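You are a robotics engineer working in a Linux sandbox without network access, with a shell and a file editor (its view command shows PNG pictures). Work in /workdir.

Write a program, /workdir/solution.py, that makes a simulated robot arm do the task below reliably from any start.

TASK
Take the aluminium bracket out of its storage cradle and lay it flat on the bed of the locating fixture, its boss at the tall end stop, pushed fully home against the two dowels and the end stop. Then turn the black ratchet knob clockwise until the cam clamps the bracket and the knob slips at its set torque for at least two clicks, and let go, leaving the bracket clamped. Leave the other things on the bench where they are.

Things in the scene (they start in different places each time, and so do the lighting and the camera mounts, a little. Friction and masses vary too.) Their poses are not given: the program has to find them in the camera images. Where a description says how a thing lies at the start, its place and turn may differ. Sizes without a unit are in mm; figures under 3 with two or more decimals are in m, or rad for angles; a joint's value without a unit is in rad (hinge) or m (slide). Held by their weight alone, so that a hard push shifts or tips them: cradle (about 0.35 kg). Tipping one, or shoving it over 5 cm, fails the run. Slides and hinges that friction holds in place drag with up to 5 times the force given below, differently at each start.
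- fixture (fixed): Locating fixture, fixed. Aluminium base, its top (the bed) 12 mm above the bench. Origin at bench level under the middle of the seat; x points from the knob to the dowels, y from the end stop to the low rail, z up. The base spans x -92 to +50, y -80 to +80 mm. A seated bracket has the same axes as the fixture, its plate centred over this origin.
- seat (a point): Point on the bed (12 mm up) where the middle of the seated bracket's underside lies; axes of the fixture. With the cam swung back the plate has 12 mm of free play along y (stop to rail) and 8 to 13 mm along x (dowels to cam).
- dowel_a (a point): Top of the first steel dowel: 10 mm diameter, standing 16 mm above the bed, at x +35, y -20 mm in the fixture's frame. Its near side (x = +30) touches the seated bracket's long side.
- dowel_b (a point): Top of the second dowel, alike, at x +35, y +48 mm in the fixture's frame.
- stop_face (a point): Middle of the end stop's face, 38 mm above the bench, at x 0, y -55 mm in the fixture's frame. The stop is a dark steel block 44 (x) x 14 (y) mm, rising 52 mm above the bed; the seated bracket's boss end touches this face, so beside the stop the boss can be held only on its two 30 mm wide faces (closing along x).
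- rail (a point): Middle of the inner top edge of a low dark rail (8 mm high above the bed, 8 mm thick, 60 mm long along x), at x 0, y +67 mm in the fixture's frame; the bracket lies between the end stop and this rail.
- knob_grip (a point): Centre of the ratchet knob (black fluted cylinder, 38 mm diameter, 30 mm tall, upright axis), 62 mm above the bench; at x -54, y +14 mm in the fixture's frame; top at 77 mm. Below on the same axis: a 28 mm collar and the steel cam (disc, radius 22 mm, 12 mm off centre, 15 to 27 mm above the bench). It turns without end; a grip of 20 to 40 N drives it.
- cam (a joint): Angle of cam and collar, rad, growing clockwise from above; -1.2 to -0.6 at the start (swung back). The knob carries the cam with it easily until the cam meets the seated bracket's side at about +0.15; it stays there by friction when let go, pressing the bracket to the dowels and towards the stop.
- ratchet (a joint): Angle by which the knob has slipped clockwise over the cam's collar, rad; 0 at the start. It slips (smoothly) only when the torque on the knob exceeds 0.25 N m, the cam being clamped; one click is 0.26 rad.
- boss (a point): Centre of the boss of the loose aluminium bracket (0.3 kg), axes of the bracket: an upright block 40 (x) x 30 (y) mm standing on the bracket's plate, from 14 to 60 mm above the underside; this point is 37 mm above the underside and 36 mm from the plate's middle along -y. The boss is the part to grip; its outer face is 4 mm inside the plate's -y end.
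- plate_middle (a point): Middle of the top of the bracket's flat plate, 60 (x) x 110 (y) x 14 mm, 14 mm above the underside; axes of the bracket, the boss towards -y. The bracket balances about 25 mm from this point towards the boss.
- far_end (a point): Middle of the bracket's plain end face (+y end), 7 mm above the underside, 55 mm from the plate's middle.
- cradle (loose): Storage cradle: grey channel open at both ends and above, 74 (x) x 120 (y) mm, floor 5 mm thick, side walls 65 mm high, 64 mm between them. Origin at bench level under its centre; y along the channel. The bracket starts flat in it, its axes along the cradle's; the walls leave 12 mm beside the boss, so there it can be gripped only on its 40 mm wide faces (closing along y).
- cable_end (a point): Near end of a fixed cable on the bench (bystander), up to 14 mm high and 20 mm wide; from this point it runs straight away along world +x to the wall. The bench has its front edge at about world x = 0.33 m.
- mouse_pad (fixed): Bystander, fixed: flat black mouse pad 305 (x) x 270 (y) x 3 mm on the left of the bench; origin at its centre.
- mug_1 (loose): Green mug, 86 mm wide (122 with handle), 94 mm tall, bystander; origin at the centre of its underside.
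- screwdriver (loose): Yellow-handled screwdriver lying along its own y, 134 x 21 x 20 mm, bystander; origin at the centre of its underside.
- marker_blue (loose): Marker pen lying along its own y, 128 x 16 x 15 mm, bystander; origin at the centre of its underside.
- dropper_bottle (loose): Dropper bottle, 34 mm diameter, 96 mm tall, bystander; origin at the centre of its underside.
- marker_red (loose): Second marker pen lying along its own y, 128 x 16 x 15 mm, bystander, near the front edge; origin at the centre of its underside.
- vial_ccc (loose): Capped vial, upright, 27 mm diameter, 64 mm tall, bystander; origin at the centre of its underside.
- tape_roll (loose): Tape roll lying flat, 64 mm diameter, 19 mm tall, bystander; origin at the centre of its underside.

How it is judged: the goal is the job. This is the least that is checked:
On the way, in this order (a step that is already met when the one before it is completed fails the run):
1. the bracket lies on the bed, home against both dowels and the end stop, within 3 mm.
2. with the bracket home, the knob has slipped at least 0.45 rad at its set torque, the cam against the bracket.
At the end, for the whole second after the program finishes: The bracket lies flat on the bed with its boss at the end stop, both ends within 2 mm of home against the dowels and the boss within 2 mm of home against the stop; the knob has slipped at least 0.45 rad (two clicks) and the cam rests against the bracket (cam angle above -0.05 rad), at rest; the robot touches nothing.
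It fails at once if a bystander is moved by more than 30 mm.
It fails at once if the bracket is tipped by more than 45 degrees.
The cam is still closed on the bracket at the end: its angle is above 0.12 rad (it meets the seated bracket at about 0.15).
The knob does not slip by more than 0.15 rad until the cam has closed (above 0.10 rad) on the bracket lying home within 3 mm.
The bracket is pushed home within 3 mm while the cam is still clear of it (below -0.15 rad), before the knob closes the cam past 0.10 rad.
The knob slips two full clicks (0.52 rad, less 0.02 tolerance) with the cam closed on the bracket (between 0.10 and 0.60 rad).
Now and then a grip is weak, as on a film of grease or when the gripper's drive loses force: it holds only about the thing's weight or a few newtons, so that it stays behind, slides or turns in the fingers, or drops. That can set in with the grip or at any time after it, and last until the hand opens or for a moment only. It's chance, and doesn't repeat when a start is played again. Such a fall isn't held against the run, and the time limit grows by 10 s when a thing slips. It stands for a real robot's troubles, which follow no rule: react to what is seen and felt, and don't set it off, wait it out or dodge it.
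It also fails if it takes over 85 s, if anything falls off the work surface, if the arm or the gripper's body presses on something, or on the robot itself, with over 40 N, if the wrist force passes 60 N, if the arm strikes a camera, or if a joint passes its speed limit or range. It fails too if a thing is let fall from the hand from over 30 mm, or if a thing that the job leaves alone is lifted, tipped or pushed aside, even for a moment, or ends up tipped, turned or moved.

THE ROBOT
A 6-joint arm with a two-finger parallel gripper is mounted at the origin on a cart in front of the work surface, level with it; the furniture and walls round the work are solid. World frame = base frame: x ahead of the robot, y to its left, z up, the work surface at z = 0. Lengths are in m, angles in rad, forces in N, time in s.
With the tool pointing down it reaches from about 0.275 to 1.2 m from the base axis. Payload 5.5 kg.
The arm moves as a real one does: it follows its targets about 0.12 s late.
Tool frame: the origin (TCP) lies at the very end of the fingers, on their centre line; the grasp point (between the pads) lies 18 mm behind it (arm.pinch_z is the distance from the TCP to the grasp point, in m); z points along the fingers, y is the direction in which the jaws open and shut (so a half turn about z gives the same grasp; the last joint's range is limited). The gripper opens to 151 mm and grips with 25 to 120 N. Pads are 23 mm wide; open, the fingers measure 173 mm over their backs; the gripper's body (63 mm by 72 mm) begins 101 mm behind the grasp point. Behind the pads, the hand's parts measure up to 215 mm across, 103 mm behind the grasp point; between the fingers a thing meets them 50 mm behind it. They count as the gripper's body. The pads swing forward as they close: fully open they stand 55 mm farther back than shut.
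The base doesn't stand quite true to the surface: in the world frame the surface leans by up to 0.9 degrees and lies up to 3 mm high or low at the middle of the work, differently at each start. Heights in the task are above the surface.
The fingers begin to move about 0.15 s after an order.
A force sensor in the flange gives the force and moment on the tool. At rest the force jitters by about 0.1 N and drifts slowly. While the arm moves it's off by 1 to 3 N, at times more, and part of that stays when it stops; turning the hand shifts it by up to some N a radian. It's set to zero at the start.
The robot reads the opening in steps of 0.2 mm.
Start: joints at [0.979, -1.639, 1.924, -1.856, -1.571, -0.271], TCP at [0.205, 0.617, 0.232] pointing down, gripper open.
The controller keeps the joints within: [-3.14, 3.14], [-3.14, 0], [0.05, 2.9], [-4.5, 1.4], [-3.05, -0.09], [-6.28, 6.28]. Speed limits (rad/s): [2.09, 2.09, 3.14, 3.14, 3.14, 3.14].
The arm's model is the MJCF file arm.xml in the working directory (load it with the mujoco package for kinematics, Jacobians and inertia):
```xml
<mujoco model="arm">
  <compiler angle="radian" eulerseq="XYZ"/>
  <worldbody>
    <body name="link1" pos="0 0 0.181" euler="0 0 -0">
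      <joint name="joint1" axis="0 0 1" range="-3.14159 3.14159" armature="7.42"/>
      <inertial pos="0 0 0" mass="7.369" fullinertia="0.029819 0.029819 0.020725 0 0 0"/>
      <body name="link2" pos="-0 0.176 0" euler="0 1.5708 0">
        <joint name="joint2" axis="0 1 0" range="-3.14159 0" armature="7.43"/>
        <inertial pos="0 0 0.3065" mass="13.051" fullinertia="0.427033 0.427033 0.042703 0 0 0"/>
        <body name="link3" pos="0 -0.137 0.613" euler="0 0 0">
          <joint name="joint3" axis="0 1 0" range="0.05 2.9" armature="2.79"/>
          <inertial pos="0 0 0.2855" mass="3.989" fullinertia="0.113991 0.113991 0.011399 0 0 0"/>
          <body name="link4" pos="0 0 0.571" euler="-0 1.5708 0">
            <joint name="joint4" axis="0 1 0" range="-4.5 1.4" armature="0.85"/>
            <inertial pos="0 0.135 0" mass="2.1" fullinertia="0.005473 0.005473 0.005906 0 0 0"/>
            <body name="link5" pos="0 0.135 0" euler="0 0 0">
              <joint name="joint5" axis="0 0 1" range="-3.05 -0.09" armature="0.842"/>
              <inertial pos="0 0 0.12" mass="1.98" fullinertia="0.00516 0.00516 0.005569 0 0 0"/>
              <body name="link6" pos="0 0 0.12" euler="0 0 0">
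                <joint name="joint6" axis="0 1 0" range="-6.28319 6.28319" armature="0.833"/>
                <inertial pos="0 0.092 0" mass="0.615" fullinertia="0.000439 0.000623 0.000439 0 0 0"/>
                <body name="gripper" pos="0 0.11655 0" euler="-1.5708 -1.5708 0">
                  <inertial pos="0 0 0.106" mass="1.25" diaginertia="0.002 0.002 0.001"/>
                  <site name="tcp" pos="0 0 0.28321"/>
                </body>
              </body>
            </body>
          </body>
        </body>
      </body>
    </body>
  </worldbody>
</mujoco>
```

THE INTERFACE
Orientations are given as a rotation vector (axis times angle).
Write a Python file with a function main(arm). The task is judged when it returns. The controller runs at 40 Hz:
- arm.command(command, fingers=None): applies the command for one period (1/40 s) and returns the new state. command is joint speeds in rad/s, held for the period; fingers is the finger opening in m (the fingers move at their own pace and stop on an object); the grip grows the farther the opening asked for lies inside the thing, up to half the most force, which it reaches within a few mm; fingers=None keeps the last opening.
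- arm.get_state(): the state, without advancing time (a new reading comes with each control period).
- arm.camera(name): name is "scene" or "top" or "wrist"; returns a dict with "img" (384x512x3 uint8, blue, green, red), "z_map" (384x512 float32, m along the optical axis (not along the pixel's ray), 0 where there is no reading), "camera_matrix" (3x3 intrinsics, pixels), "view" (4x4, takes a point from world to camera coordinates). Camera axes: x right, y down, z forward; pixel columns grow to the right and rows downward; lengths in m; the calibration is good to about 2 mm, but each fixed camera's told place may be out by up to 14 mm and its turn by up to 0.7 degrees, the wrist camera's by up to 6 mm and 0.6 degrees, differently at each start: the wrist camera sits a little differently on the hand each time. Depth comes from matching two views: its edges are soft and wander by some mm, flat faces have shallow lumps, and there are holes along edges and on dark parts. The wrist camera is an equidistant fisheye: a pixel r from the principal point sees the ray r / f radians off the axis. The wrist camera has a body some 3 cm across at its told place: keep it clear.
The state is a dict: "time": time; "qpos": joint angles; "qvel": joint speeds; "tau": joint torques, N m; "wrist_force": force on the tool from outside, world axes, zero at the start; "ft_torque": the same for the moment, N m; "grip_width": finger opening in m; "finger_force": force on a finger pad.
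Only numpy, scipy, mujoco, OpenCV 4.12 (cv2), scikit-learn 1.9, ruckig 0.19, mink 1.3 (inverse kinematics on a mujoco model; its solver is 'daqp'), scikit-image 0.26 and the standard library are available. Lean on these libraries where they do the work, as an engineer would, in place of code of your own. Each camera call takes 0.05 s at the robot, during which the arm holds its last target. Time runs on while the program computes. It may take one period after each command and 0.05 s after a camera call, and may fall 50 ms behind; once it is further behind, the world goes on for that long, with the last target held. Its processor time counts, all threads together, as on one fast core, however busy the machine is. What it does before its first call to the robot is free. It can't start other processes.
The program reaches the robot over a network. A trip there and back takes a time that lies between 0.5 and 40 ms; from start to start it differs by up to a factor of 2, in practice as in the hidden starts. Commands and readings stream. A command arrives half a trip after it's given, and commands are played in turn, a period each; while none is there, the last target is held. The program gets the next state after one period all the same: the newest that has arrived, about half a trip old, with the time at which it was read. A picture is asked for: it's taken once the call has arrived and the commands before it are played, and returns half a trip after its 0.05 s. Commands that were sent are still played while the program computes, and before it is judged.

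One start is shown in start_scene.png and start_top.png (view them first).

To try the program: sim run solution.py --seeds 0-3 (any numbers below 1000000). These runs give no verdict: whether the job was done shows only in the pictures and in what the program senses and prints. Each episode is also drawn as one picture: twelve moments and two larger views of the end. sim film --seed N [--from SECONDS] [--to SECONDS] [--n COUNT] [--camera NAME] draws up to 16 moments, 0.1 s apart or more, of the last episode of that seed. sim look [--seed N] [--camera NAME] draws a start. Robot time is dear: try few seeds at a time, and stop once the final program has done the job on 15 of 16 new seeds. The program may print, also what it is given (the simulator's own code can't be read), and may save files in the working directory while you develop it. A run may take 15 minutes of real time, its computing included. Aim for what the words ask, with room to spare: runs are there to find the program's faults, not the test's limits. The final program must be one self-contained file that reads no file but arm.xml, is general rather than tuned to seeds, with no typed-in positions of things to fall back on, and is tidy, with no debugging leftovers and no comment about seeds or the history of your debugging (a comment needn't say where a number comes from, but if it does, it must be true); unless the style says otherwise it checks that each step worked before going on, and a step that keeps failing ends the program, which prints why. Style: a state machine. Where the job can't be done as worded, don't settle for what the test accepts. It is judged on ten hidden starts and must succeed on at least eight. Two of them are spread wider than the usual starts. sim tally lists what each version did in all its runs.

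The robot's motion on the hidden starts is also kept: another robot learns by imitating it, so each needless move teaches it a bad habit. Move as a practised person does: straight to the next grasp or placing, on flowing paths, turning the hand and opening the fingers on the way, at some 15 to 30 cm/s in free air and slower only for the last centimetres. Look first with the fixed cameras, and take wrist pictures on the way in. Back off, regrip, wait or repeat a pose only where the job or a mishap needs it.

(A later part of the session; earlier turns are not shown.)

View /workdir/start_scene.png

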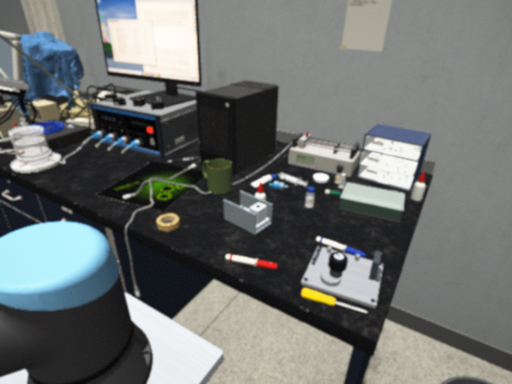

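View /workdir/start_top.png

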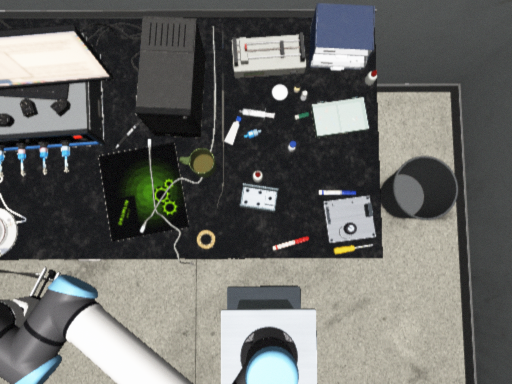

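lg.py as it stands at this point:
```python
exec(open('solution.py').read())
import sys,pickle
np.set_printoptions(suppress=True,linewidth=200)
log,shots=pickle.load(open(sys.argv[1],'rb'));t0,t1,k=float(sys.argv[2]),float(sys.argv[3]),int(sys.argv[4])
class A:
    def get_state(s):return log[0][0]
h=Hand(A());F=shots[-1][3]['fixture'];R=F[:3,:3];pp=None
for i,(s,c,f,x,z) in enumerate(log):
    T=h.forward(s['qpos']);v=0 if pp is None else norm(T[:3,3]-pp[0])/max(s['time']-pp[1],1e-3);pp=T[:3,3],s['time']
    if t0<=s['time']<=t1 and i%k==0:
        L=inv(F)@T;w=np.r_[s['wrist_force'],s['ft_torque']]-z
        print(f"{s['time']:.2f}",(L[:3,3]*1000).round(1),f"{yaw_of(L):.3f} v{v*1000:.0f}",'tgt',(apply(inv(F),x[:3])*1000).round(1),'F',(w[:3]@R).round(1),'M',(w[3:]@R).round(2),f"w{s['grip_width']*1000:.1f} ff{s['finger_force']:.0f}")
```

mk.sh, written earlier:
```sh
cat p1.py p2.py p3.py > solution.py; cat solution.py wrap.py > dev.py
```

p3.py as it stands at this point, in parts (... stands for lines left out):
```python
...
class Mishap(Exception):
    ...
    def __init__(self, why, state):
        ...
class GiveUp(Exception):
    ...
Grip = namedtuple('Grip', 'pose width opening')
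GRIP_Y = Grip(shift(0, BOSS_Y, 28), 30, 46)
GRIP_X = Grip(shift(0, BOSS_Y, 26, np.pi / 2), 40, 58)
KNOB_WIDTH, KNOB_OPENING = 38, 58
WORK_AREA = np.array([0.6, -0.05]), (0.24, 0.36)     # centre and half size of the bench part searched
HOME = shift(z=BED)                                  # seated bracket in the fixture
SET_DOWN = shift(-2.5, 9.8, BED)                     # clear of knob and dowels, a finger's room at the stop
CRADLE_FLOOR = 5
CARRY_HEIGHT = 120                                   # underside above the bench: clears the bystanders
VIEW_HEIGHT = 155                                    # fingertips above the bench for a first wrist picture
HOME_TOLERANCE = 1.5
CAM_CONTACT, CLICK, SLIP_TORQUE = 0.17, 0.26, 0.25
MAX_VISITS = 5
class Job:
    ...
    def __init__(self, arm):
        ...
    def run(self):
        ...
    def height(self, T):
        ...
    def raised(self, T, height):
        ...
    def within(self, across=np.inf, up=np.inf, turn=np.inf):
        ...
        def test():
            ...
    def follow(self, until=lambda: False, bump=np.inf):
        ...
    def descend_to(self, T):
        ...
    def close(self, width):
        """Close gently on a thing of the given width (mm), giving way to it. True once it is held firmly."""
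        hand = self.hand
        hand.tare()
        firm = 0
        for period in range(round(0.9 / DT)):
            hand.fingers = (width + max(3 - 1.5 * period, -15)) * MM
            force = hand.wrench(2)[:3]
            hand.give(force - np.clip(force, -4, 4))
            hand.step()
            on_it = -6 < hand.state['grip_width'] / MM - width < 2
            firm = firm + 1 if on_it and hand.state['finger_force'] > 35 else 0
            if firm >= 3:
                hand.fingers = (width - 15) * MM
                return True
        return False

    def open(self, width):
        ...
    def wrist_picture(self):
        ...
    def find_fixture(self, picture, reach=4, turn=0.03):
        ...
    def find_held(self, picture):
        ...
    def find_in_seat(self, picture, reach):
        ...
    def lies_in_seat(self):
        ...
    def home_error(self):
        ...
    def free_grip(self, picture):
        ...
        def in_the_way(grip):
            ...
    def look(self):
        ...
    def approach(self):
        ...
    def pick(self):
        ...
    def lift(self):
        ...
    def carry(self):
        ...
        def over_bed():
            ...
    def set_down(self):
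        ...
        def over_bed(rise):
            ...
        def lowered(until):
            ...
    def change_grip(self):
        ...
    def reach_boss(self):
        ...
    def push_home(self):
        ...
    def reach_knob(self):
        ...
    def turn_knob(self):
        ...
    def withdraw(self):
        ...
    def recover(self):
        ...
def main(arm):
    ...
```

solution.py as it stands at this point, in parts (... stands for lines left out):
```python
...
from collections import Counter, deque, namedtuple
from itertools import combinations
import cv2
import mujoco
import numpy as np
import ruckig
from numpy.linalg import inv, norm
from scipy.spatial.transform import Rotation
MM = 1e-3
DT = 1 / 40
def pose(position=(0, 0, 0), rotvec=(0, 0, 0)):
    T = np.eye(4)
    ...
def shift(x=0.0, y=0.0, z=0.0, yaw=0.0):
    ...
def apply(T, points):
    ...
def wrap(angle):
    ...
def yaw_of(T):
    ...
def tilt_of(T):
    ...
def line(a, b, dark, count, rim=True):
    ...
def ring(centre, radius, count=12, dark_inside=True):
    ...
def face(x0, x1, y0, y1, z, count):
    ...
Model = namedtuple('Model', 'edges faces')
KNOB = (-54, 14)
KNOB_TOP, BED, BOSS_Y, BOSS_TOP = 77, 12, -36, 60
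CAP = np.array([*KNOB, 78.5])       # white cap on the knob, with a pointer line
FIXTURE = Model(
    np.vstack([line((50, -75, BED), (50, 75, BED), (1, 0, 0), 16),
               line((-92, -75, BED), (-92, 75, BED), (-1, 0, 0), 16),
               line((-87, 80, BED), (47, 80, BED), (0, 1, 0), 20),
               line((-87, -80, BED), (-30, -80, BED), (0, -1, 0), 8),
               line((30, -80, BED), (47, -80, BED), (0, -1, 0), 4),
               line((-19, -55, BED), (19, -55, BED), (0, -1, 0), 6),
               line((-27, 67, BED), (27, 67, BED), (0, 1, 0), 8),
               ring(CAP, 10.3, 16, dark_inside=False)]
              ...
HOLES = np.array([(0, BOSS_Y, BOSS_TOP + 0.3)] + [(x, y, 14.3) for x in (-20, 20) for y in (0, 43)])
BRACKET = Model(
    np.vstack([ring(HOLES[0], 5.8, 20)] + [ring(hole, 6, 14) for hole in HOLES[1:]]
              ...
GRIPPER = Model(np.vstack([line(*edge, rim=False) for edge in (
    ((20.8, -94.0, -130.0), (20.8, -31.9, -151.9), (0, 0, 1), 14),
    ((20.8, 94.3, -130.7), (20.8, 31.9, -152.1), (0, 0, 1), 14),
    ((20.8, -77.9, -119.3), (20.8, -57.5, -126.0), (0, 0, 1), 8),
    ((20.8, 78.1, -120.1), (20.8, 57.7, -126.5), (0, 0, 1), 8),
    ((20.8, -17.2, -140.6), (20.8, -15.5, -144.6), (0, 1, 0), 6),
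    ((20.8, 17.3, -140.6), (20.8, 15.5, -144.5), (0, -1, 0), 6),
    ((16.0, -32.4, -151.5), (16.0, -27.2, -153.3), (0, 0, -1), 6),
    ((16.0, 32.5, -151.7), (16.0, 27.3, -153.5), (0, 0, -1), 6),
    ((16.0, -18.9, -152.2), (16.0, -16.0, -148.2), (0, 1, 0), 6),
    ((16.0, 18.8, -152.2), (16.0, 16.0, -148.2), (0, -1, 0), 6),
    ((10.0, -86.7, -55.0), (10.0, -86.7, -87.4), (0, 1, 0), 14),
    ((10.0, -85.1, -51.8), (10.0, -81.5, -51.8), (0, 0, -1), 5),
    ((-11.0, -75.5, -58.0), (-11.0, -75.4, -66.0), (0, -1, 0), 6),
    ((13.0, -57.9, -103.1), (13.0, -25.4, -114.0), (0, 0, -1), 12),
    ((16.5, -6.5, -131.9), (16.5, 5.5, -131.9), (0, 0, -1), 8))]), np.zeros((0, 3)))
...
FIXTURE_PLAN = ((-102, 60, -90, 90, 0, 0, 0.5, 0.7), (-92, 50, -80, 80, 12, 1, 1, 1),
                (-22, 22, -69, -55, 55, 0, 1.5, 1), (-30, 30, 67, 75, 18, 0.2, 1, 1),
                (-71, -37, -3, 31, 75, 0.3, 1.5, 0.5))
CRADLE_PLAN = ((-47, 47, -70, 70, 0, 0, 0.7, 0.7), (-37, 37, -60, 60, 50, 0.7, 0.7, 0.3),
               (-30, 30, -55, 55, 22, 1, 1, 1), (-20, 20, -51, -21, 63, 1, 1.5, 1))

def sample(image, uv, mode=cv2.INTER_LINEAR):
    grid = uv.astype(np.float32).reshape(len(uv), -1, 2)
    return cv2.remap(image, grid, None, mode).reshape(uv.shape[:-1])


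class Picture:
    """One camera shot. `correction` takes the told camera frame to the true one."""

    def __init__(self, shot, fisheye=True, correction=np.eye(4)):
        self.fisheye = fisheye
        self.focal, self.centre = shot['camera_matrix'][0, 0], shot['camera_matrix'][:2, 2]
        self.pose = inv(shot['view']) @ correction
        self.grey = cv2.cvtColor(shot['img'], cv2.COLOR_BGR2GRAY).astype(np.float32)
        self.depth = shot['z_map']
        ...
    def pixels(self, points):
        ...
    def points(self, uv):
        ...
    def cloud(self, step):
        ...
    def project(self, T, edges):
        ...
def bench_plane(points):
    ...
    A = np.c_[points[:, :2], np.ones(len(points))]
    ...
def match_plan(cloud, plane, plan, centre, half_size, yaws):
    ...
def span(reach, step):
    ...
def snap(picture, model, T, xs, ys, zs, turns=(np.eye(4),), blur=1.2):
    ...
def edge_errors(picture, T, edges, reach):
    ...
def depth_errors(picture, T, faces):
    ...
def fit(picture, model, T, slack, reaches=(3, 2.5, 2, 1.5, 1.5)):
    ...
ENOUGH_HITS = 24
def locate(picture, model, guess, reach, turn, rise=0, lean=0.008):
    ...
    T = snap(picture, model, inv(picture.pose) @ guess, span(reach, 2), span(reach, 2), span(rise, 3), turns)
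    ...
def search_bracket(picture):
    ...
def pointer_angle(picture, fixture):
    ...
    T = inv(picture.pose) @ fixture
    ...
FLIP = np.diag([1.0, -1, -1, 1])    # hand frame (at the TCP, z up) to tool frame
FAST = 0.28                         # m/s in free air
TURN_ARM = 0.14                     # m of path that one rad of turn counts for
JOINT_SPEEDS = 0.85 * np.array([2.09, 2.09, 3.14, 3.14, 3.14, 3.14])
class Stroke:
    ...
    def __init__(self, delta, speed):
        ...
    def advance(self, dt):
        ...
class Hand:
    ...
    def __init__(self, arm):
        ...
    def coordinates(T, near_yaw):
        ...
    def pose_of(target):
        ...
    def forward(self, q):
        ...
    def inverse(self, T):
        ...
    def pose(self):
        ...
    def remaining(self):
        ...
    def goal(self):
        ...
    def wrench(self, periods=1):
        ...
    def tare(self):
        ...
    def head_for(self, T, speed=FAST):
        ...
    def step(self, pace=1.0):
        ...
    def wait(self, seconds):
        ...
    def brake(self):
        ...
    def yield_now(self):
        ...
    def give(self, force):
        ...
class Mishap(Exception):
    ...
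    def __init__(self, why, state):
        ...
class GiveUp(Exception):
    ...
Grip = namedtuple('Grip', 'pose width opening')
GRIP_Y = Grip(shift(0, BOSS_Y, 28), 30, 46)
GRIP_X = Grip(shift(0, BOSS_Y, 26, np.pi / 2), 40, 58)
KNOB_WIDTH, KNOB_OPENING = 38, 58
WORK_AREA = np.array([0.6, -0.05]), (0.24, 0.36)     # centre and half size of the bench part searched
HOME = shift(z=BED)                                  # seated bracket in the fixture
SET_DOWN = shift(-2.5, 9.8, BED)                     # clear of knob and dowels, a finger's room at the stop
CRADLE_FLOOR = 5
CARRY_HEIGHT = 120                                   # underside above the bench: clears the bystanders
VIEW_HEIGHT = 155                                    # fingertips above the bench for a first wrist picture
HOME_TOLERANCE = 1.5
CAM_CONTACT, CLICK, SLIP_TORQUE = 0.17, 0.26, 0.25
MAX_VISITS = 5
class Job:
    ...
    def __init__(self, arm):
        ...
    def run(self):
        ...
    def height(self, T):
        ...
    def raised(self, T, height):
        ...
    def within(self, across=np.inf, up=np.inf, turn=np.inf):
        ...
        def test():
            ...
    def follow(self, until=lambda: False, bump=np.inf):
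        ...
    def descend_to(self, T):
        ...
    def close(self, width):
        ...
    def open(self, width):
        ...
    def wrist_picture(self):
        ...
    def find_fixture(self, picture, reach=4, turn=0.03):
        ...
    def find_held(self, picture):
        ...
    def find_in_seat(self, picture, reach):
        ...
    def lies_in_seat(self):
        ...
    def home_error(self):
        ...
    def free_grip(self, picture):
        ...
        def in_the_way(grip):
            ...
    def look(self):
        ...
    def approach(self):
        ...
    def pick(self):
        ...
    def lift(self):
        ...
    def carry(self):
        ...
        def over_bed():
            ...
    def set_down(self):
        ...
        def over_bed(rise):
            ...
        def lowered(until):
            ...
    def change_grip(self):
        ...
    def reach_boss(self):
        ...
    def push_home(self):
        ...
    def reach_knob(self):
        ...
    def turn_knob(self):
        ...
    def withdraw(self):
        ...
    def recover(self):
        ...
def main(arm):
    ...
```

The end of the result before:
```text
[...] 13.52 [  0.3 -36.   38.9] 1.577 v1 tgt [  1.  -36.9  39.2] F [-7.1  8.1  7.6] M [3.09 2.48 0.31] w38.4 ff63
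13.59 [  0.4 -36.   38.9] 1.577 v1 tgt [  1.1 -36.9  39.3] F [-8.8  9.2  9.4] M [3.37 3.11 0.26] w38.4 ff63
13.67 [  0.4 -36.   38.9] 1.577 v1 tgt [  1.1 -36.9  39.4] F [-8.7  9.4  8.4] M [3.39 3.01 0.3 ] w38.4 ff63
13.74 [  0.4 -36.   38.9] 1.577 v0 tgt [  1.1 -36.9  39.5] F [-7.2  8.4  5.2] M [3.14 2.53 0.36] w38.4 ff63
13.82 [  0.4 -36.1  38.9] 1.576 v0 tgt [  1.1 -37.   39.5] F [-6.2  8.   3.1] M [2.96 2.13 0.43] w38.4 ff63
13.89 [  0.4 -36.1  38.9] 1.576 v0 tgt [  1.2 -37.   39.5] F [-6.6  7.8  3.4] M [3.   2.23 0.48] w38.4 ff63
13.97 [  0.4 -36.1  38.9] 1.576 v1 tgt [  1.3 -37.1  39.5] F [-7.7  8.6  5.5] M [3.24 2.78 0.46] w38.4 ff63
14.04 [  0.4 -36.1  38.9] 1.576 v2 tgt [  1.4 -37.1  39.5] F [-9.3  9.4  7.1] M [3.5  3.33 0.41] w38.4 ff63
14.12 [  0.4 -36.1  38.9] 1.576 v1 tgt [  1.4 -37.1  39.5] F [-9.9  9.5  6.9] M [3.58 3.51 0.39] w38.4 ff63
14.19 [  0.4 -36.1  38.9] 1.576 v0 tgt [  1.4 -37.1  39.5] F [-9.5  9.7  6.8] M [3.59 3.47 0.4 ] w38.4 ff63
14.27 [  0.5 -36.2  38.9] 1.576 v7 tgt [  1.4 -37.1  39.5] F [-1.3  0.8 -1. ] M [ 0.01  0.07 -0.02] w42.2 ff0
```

```bash
cd /workdir; cat > ed.py <<'E'
def edit(f,*prs):
    s=open(f).read()
    for a,b in prs:
        assert s.count(a)==1,a
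        s=s.replace(a,b)
    open(f,'w').write(s)
E
python - <<'E'
from ed import edit
edit('p3.py',('''        firm = 0
        for period in range(round(0.9 / DT)):
            hand.fingers = (width + max(3 - 1.5 * period, -15)) * MM
''','''        firm, gap = 0, hand.fingers / MM - width
        for _ in range(round(1.0 / DT)):
            gap = max(gap - (1 if -4 < gap < 3 else 4), -15)
            hand.fingers = (width + gap) * MM
'''),('''                hand.fingers = (width - 15) * MM
                return True''','''                hand.fingers = (width - 15) * MM
                return True'''))
E
cat >> wrap.py <<'E'
SCEN=None
_st={'n':None,'t':0,'on':None,'done':False,'z':0}
for _n in 'lift carry set_down push_home turn_knob'.split():
    def _mk(fn):
        def w(self):
            _st['n'],_st['t']=fn.__name__,self.hand.state['time'];return fn(self)
        w.__name__=fn.__name__;return w
    setattr(Job,_n,_mk(getattr(Job,_n)))
def _hook(s,f):
    if SCEN is None or _st['done']: return f
    name,delay,width=SCEN;st=s.job.hand.state
    if _st['on'] is None and _st['n']==name and st['time']-_st['t']>delay: _st['on']=st['time'];print('   INJECT',st['time'])
    if _st['on'] is not None:
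        _st['z']=_st['z']+1 if st['finger_force']<.3 else 0
        if f>width+.002 or (s.job.in_hand is not None and _st['z']>4): _st['done']=True;return f
        return width
    return f
E
cat > inj.sh <<'E'
sed "s/^SCEN=None/SCEN=($1)/" dev.py > inj.py; sim run inj.py --seeds $2 | awk '/^ +[0-9.]+ s  /{printf "%s@%s ",$3,$1;next}/printed:/{next}{print}'
E
sh mk.sh; mv logs/* old/; sh inj.sh "'carry',0.0,.0302" 12-13;  sh inj.sh "'carry',0.45,.0302" 14-15; sh inj.sh "'set_down',0.0,.0302" 16-17
```

```text
seed 12: ran (14.16 s, 0.17 s of it while the program computed)
  peaks (forces smoothed over 0.04 s; joint_speed as a share of its limit): {'wrist_N': 7.93, 'joint_speed': 0.63}
look@0.0 approach@0.0 pick@3.7 lift@5.1 carry@6.1        INJECT 6.1167
set_down@6.9              the bracket slipped out of the fingers
recover@7.7     Stopped: cannot find the bracket lying face up
    log logs/22349260.pkl
    G121 c0.043 c0.103 c0.119 B76 F74 B66 held(1.5 35.2 -36.0 t0.018)
seed 13: ran (13.52 s, 0.11 s of it while the program computed)
  peaks (forces smoothed over 0.04 s; joint_speed as a share of its limit): {'wrist_N': 7.59, 'joint_speed': 0.63}
look@0.0 approach@0.0 pick@3.8 lift@5.2 carry@6.2        INJECT 6.25
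             the bracket slipped out of the fingers
recover@7.1     Stopped: cannot find the bracket lying face up
    log logs/22348968.pkl
    G124 c0.041 c0.092 c0.113 B76
seed 12 drawn, picture: /workdir/pics/film_30_12.png
seed 13 drawn, picture: /workdir/pics/film_30_13.png
2 run
seed 14: ran (23.85 s, 0.26 s of it while the program computed)
  peaks (forces smoothed over 0.04 s; joint_speed as a share of its limit): {'wrist_N': 22.17, 'joint_speed': 0.63}
look@0.0 approach@0.0 pick@3.8 lift@5.2 carry@6.2        INJECT 6.625
             the bracket slipped out of the fingers
recover@7.4 pick@7.7 lift@9.7 carry@10.7 set_down@11.4 change_grip@13.5 reach_boss@14.9 push_home@15.8 reach_knob@17.2 turn_knob@18.9 withdraw@21.6     Done: bracket 0.3 mm from home, knob slipped 3.2 clicks.
    log logs/22393616.pkl
    G124 c0.041 c0.064 c0.122 B44 B76 B76 B76 B76 B76 B0 B76 B0 B76 B39 B0 B0 B76 B40 B0 B0 B76 B41 B0 B39 B0 B76 B0 F91 seat(-4.8 -159.6 -8.3 yaw-0.195 tilt0.101) F71 B69 held(1.3 36.2 -28.3 t0.001) F56 B72 held(1.3 36.0 -28.3 t0.003) F102 B76 seat(-3.1 10.4 1.1 yaw0.003 tilt0.003) F92 B75 seat(-0.3 0.2 2.0 yaw-0.004 tilt0.006) k23 k24 F116 B77 seat(0.2 -0.2 1.2 yaw-0.002 tilt0.004)
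seed 15: ran (12.93 s, 0.15 s of it while the program computed)
  peaks (forces smoothed over 0.04 s; joint_speed as a share of its limit): {'wrist_N': 9.15, 'joint_speed': 0.63}
look@0.0 approach@0.0 pick@3.1 lift@4.3 carry@5.3        INJECT 5.7583
             the bracket slipped out of the fingers
recover@6.6     Stopped: cannot find the bracket lying face up
    log logs/22378669.pkl
    G122 c0.071 c0.070 c0.106 B0 c0.116 B0 c0.121 B74
seed 14 drawn, picture: /workdir/pics/film_32_14.png
seed 15 drawn, picture: /workdir/pics/film_32_15.png
2 run
seed 16: ran (19.97 s, 0.35 s of it while the program computed)
  peaks (forces smoothed over 0.04 s; joint_speed as a share of its limit): {'wrist_N': 17.83, 'joint_speed': 0.63}
look@0.0 approach@0.0 pick@4.1 lift@5.5 carry@6.5 set_down@7.7        INJECT 7.825
             the bracket slipped out of the fingers
recover@8.6 reach_boss@9.1 push_home@11.0 reach_knob@13.2 turn_knob@14.9 withdraw@17.7     Done: bracket 0.2 mm from home, knob slipped 3.0 clicks.
    log logs/22429192.pkl
    G125 c0.055 c0.066 c0.144 B72 F80 B65 held(0.4 36.0 -27.8 t0.005) B0 B72 B72 B72 B0 B0 B0 B0 B0 B0 B0 B72 F71 seat(-12.1 6.1 1.3 yaw-0.156 tilt0.007) F92 B74 seat(-0.1 0.3 2.0 yaw0.000 tilt0.009) k23 k24 F113 B78 seat(0.2 -0.1 1.4 yaw-0.001 tilt0.006)
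seed 17: ran (18.18 s, 0.17 s of it while the program computed)
  peaks (forces smoothed over 0.04 s; joint_speed as a share of its limit): {'wrist_N': 14.78, 'joint_speed': 0.63}
look@0.0 approach@0.0 pick@2.7 lift@4.1 carry@5.1 set_down@6.2        INJECT 6.3333
             the bracket slipped out of the fingers
recover@7.2 reach_boss@7.7 push_home@9.7 reach_knob@11.6 turn_knob@13.3 withdraw@15.9     Done: bracket 0.1 mm from home, knob slipped 3.0 clicks.
    log logs/22428038.pkl
    G124 c0.058 c0.070 c0.117 B76 F66 B71 held(0.7 35.8 -28.1 t0.004) B0 B71 B71 B71 B0 B28 B0 B71 F55 seat(-3.9 6.5 0.8 yaw-0.082 tilt0.005) F92 B76 seat(-0.1 0.3 1.8 yaw-0.000 tilt0.006) k24 k24 F122 B80 seat(0.0 0.0 1.3 yaw-0.000 tilt0.004)
seed 16 drawn, picture: /workdir/pics/film_34_16.png
seed 17 drawn, picture: /workdir/pics/film_34_17.png
2 run
```

```bash
cd /workdir; cat > shots.py <<'E'
import pickle,sys,cv2,numpy as np
rows=[]
for a in sys.argv[1:]:
    f,i=a.split(':');S=pickle.load(open(f,'rb'))[1];i=int(i);ims=[s[1]['img'] for s in S[i:i+4]]
    while len(ims)<4: ims.append(ims[0]*0)
    rows.append(np.hstack(ims))
cv2.imwrite('o.png',np.vstack(rows))
E
python shots.py logs/22349260.pkl:3 logs/22348968.pkl:3 logs/22378669.pkl:4 logs/22393616.pkl:2; python lg.py logs/22348968.pkl 6.2 7.1 2
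```

View /workdir/o.png

```text
6.22 [  13.9 -273.7   91.3] -0.551 v217 tgt [  14.  -273.8  119.8] F [ 0.2 -0.2 -1.7] M [-0.05  0.01  0.02] w28.1 ff60
6.28 [  13.9 -273.7  102. ] -0.551 v214 tgt [  14.  -273.7  128.7] F [ 0.4  1.2 -2. ] M [-0.02  0.   -0.01] w28.1 ff60
6.33 [  14.  -273.8  112.4] -0.551 v203 tgt [  14.  -273.   135.8] F [-0.8  0.1 -2.4] M [-0.04  0.02 -0.01] w28.1 ff60
6.38 [  14.1 -273.6  121.8] -0.550 v183 tgt [  13.8 -271.   141. ] F [ 0.1 -1.  -1.6] M [-0.14  0.01  0.02] w28.1 ff60
6.42 [  14.1 -273.1  129.8] -0.549 v153 tgt [  13.6 -267.2  144.1] F [-0.5 -1.8 -1. ] M [-0.26  0.07 -0.  ] w28.7 ff42
6.47 [  14.1 -271.5  136.1] -0.545 v123 tgt [  13.2 -261.4  145.6] F [-0.2 -1.5 -0.5] M [-0.19 -0.02  0.03] w30.1 ff0
6.53 [  14.  -268.6  140.7] -0.539 v106 tgt [  12.7 -253.6  146.1] F [ 1.7 -1.4 -0.6] M [-0.24 -0.04 -0.01] w30.1 ff1
6.58 [  13.7 -263.9  143.5] -0.528 v115 tgt [  12.  -243.8  146.3] F [-0.1 -2.2  0.7] M [-0.26 -0.05  0.01] w30.1 ff0
6.62 [  13.3 -257.2  145.1] -0.513 v145 tgt [  11.2 -232.2  146.4] F [ 0.3 -2.2  0.3] M [-0.27 -0.05  0.01] w30.1 ff0
6.67 [  12.6 -248.6  145.8] -0.494 v182 tgt [  10.4 -219.1  146.5] F [-0.7 -1.7 -1.3] M [-0.26 -0.05  0.02] w30.1 ff0
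6.72 [  11.9 -238.2  146.2] -0.471 v218 tgt [   9.4 -205.3  146.6] F [-1.  -4.  -0.3] M [-0.19 -0.03  0.02] w30.1 ff0
6.78 [  11.1 -226.3  146.3] -0.445 v245 tgt [   8.5 -191.4  146.7] F [ 0.4 -2.  -1. ] M [-0.15 -0.03  0.02] w30.1 ff0
6.83 [  10.2 -213.4  146.5] -0.416 v263 tgt [   7.6 -177.4  146.8] F [-1.1 -0.6  2.2] M [-0.06  0.02  0.04] w29.5 ff0
6.88 [   9.4 -199.9  146.6] -0.387 v272 tgt [   6.7 -163.4  146.9] F [-1.5  0.1 -0.2] M [-0.03  0.    0.02] w22.5 ff0
6.92 [   8.5 -186.2  146.8] -0.356 v276 tgt [   5.8 -150.2  147. ] F [-1.8  0.2 -0.5] M [ 0.01 -0.01 -0.01] w15.7 ff0
6.97 [   7.6 -172.4  146.9] -0.326 v275 tgt [   5.1 -140.2  147.1] F [-1.4 -1.9 -0.3] M [0.12 0.01 0.06] w15.1 ff0
7.03 [   6.7 -159.5  147. ] -0.297 v253 tgt [   4.6 -133.2  147.2] F [ 1.  -0.3  0.4] M [0.27 0.01 0.01] w15.1 ff0
7.08 [   5.9 -148.4  147.1] -0.272 v210 tgt [   4.4 -129.3  147.2] F [-1.3  0.9  0. ] M [0.34 0.01 0.01] w15.1 ff0
```

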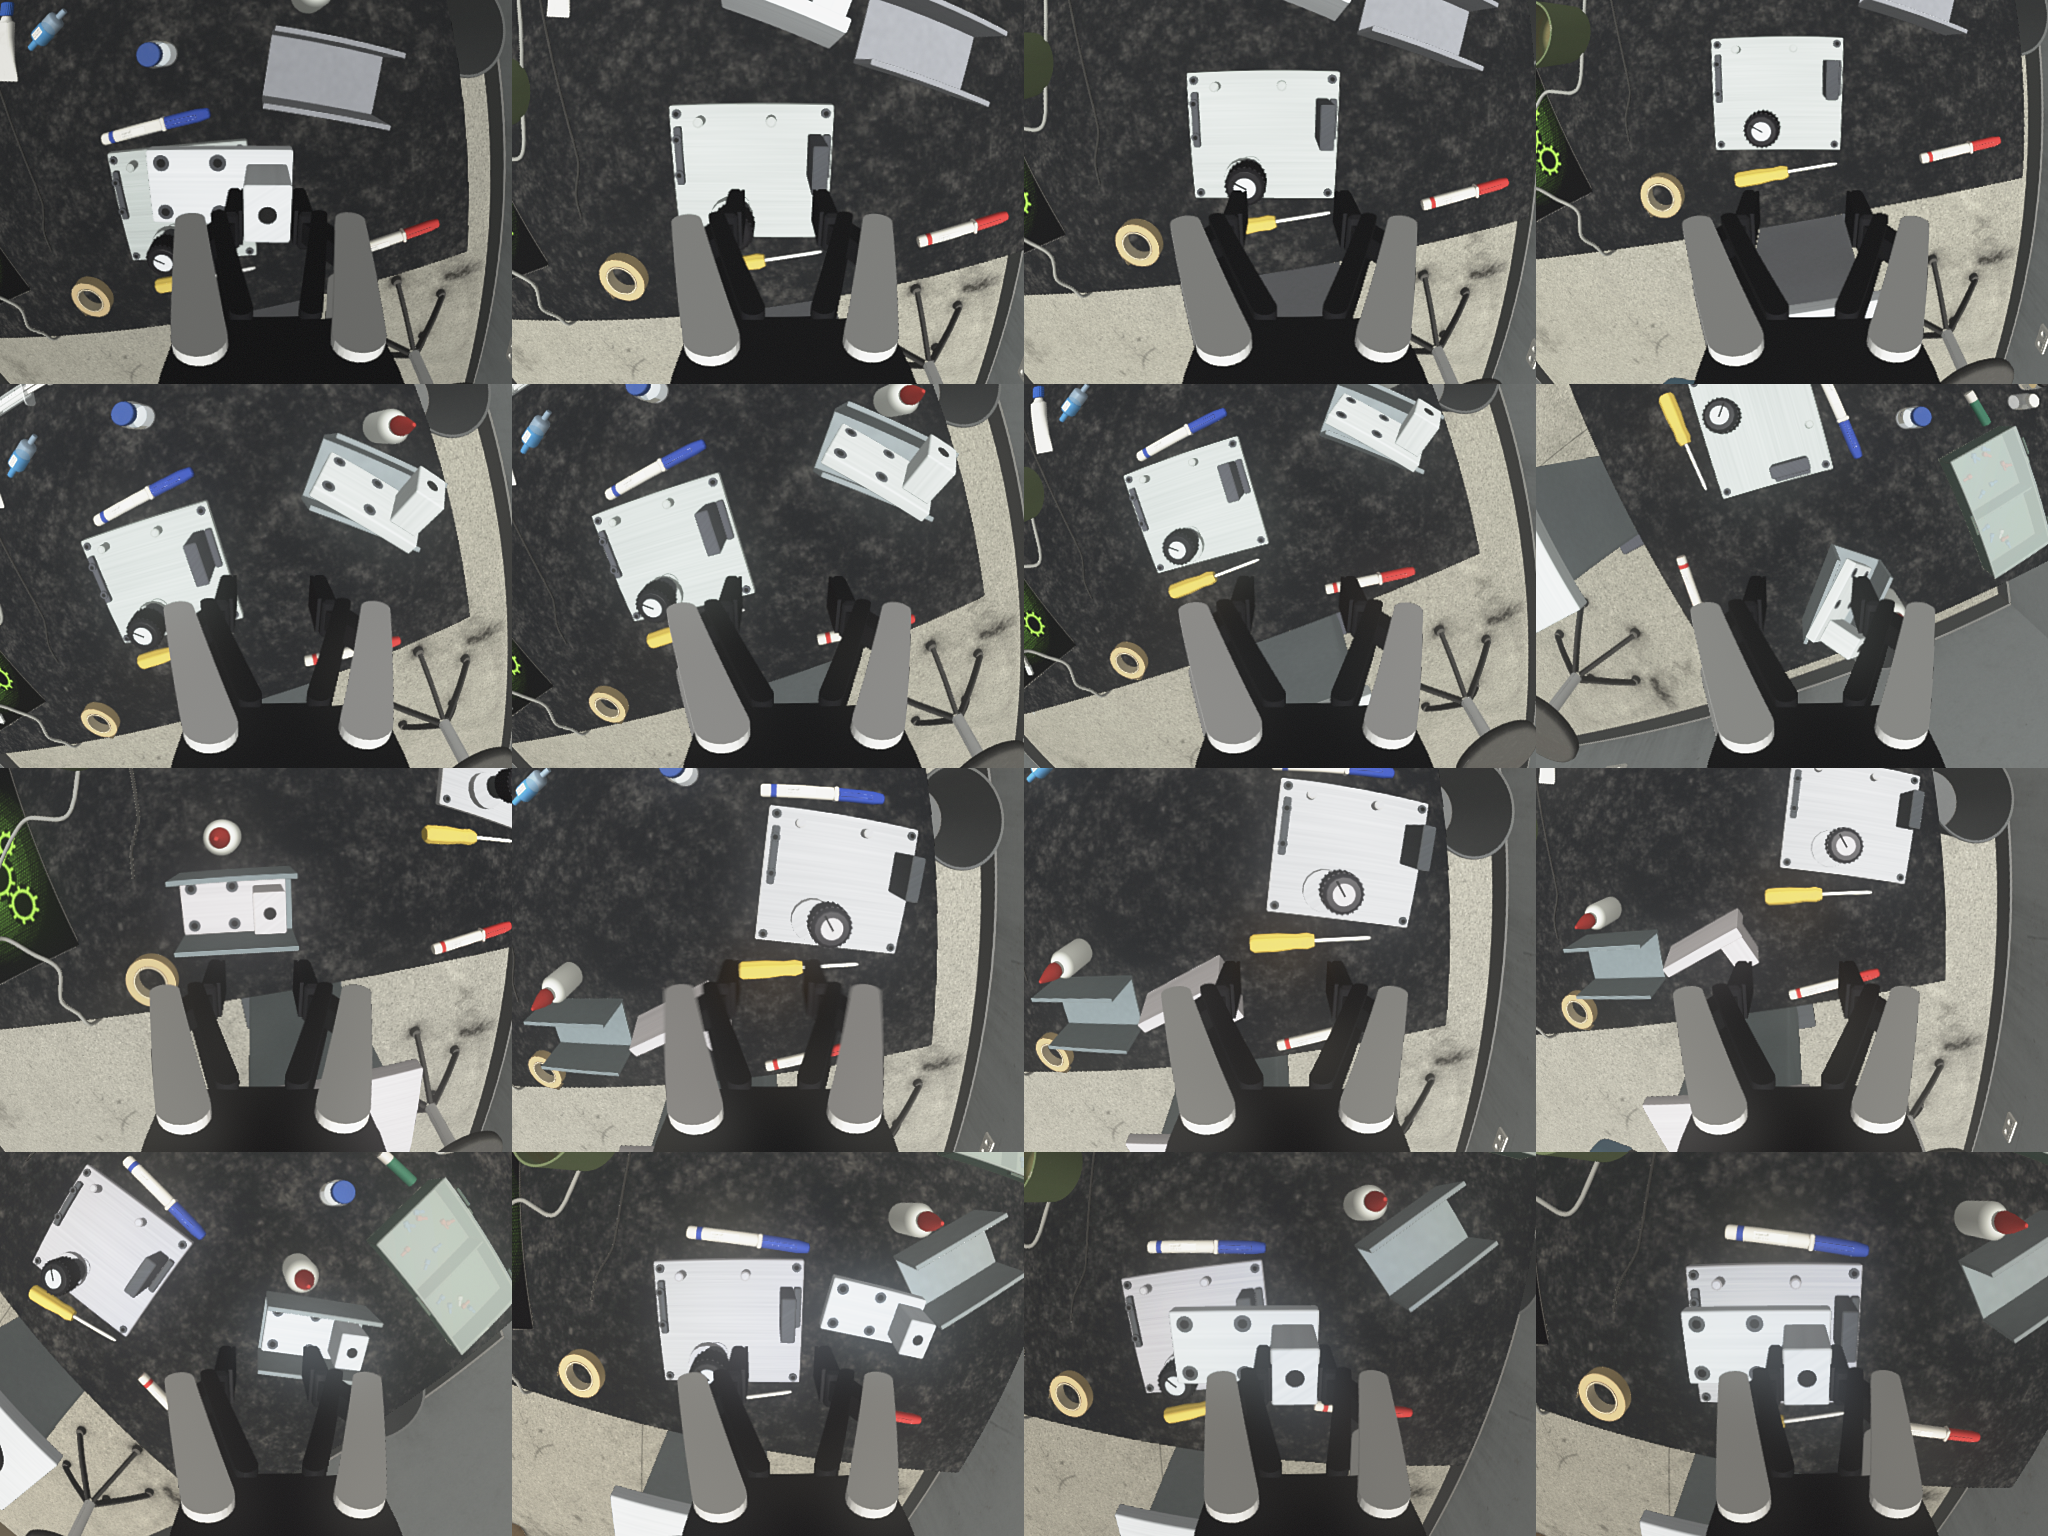

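```bash
cd /workdir; python shots.py logs/22378669.pkl:2 logs/22429192.pkl:2; cat > t8.py <<'E'
exec(open('solution.py').read())
import pickle,sys
np.set_printoptions(suppress=True)
def show(T): return 'None' if T is None else f"{(T[:3,3]*1000).round(1)} {np.degrees(Rotation.from_matrix(T[:3,:3]).as_rotvec()).round(1)}"
log,S=pickle.load(open('logs/22378669.pkl','rb'))
for n,c,s,j in S[2:5]:
    pic=Picture(c,True,j['correction']);cl=pic.cloud(3);pl=bench_plane(cl[0])
    cost,T=match_plan(cl,pl,CRADLE_PLAN,j['bracket'][:2,3],(.05,.05),yaw_of(j['bracket'])+span(.16,.08));print(show(j['bracket']),pl.round(3),show(T),'|',show(search_bracket(pic)))
print(show(S[5][3]['bracket']))
log,S=pickle.load(open('logs/22348968.pkl','rb'))
for n,c,s,j in S[3:]:
    pic=Picture(c,True,j['correction']);print(show(search_bracket(pic)))
E
python t8.py
```

View /workdir/o.png

```text
[440.   80.    1.1] [  0.   0. -10.] [ 0.001  0.015 -0.003] [440.   70.   -1.9] [ 0.   0.  -5.4] | None
[440.   80.    1.1] [  0.   0. -10.] [-0.001  0.015 -0.003] [440.   70.   -1.8] [ 0.   0.  -5.4] | None
[440.   80.    1.1] [  0.   0. -10.] [-0.002  0.014 -0.002] [440.   70.   -1.8] [ 0.   0.  -5.4] | [440.5  71.5   2.7] [ 0.4  0.2 -6.9]
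[440.5  71.5   2.8] [ 0.3  0.1 -6.8]
None
None
None
None
None
```

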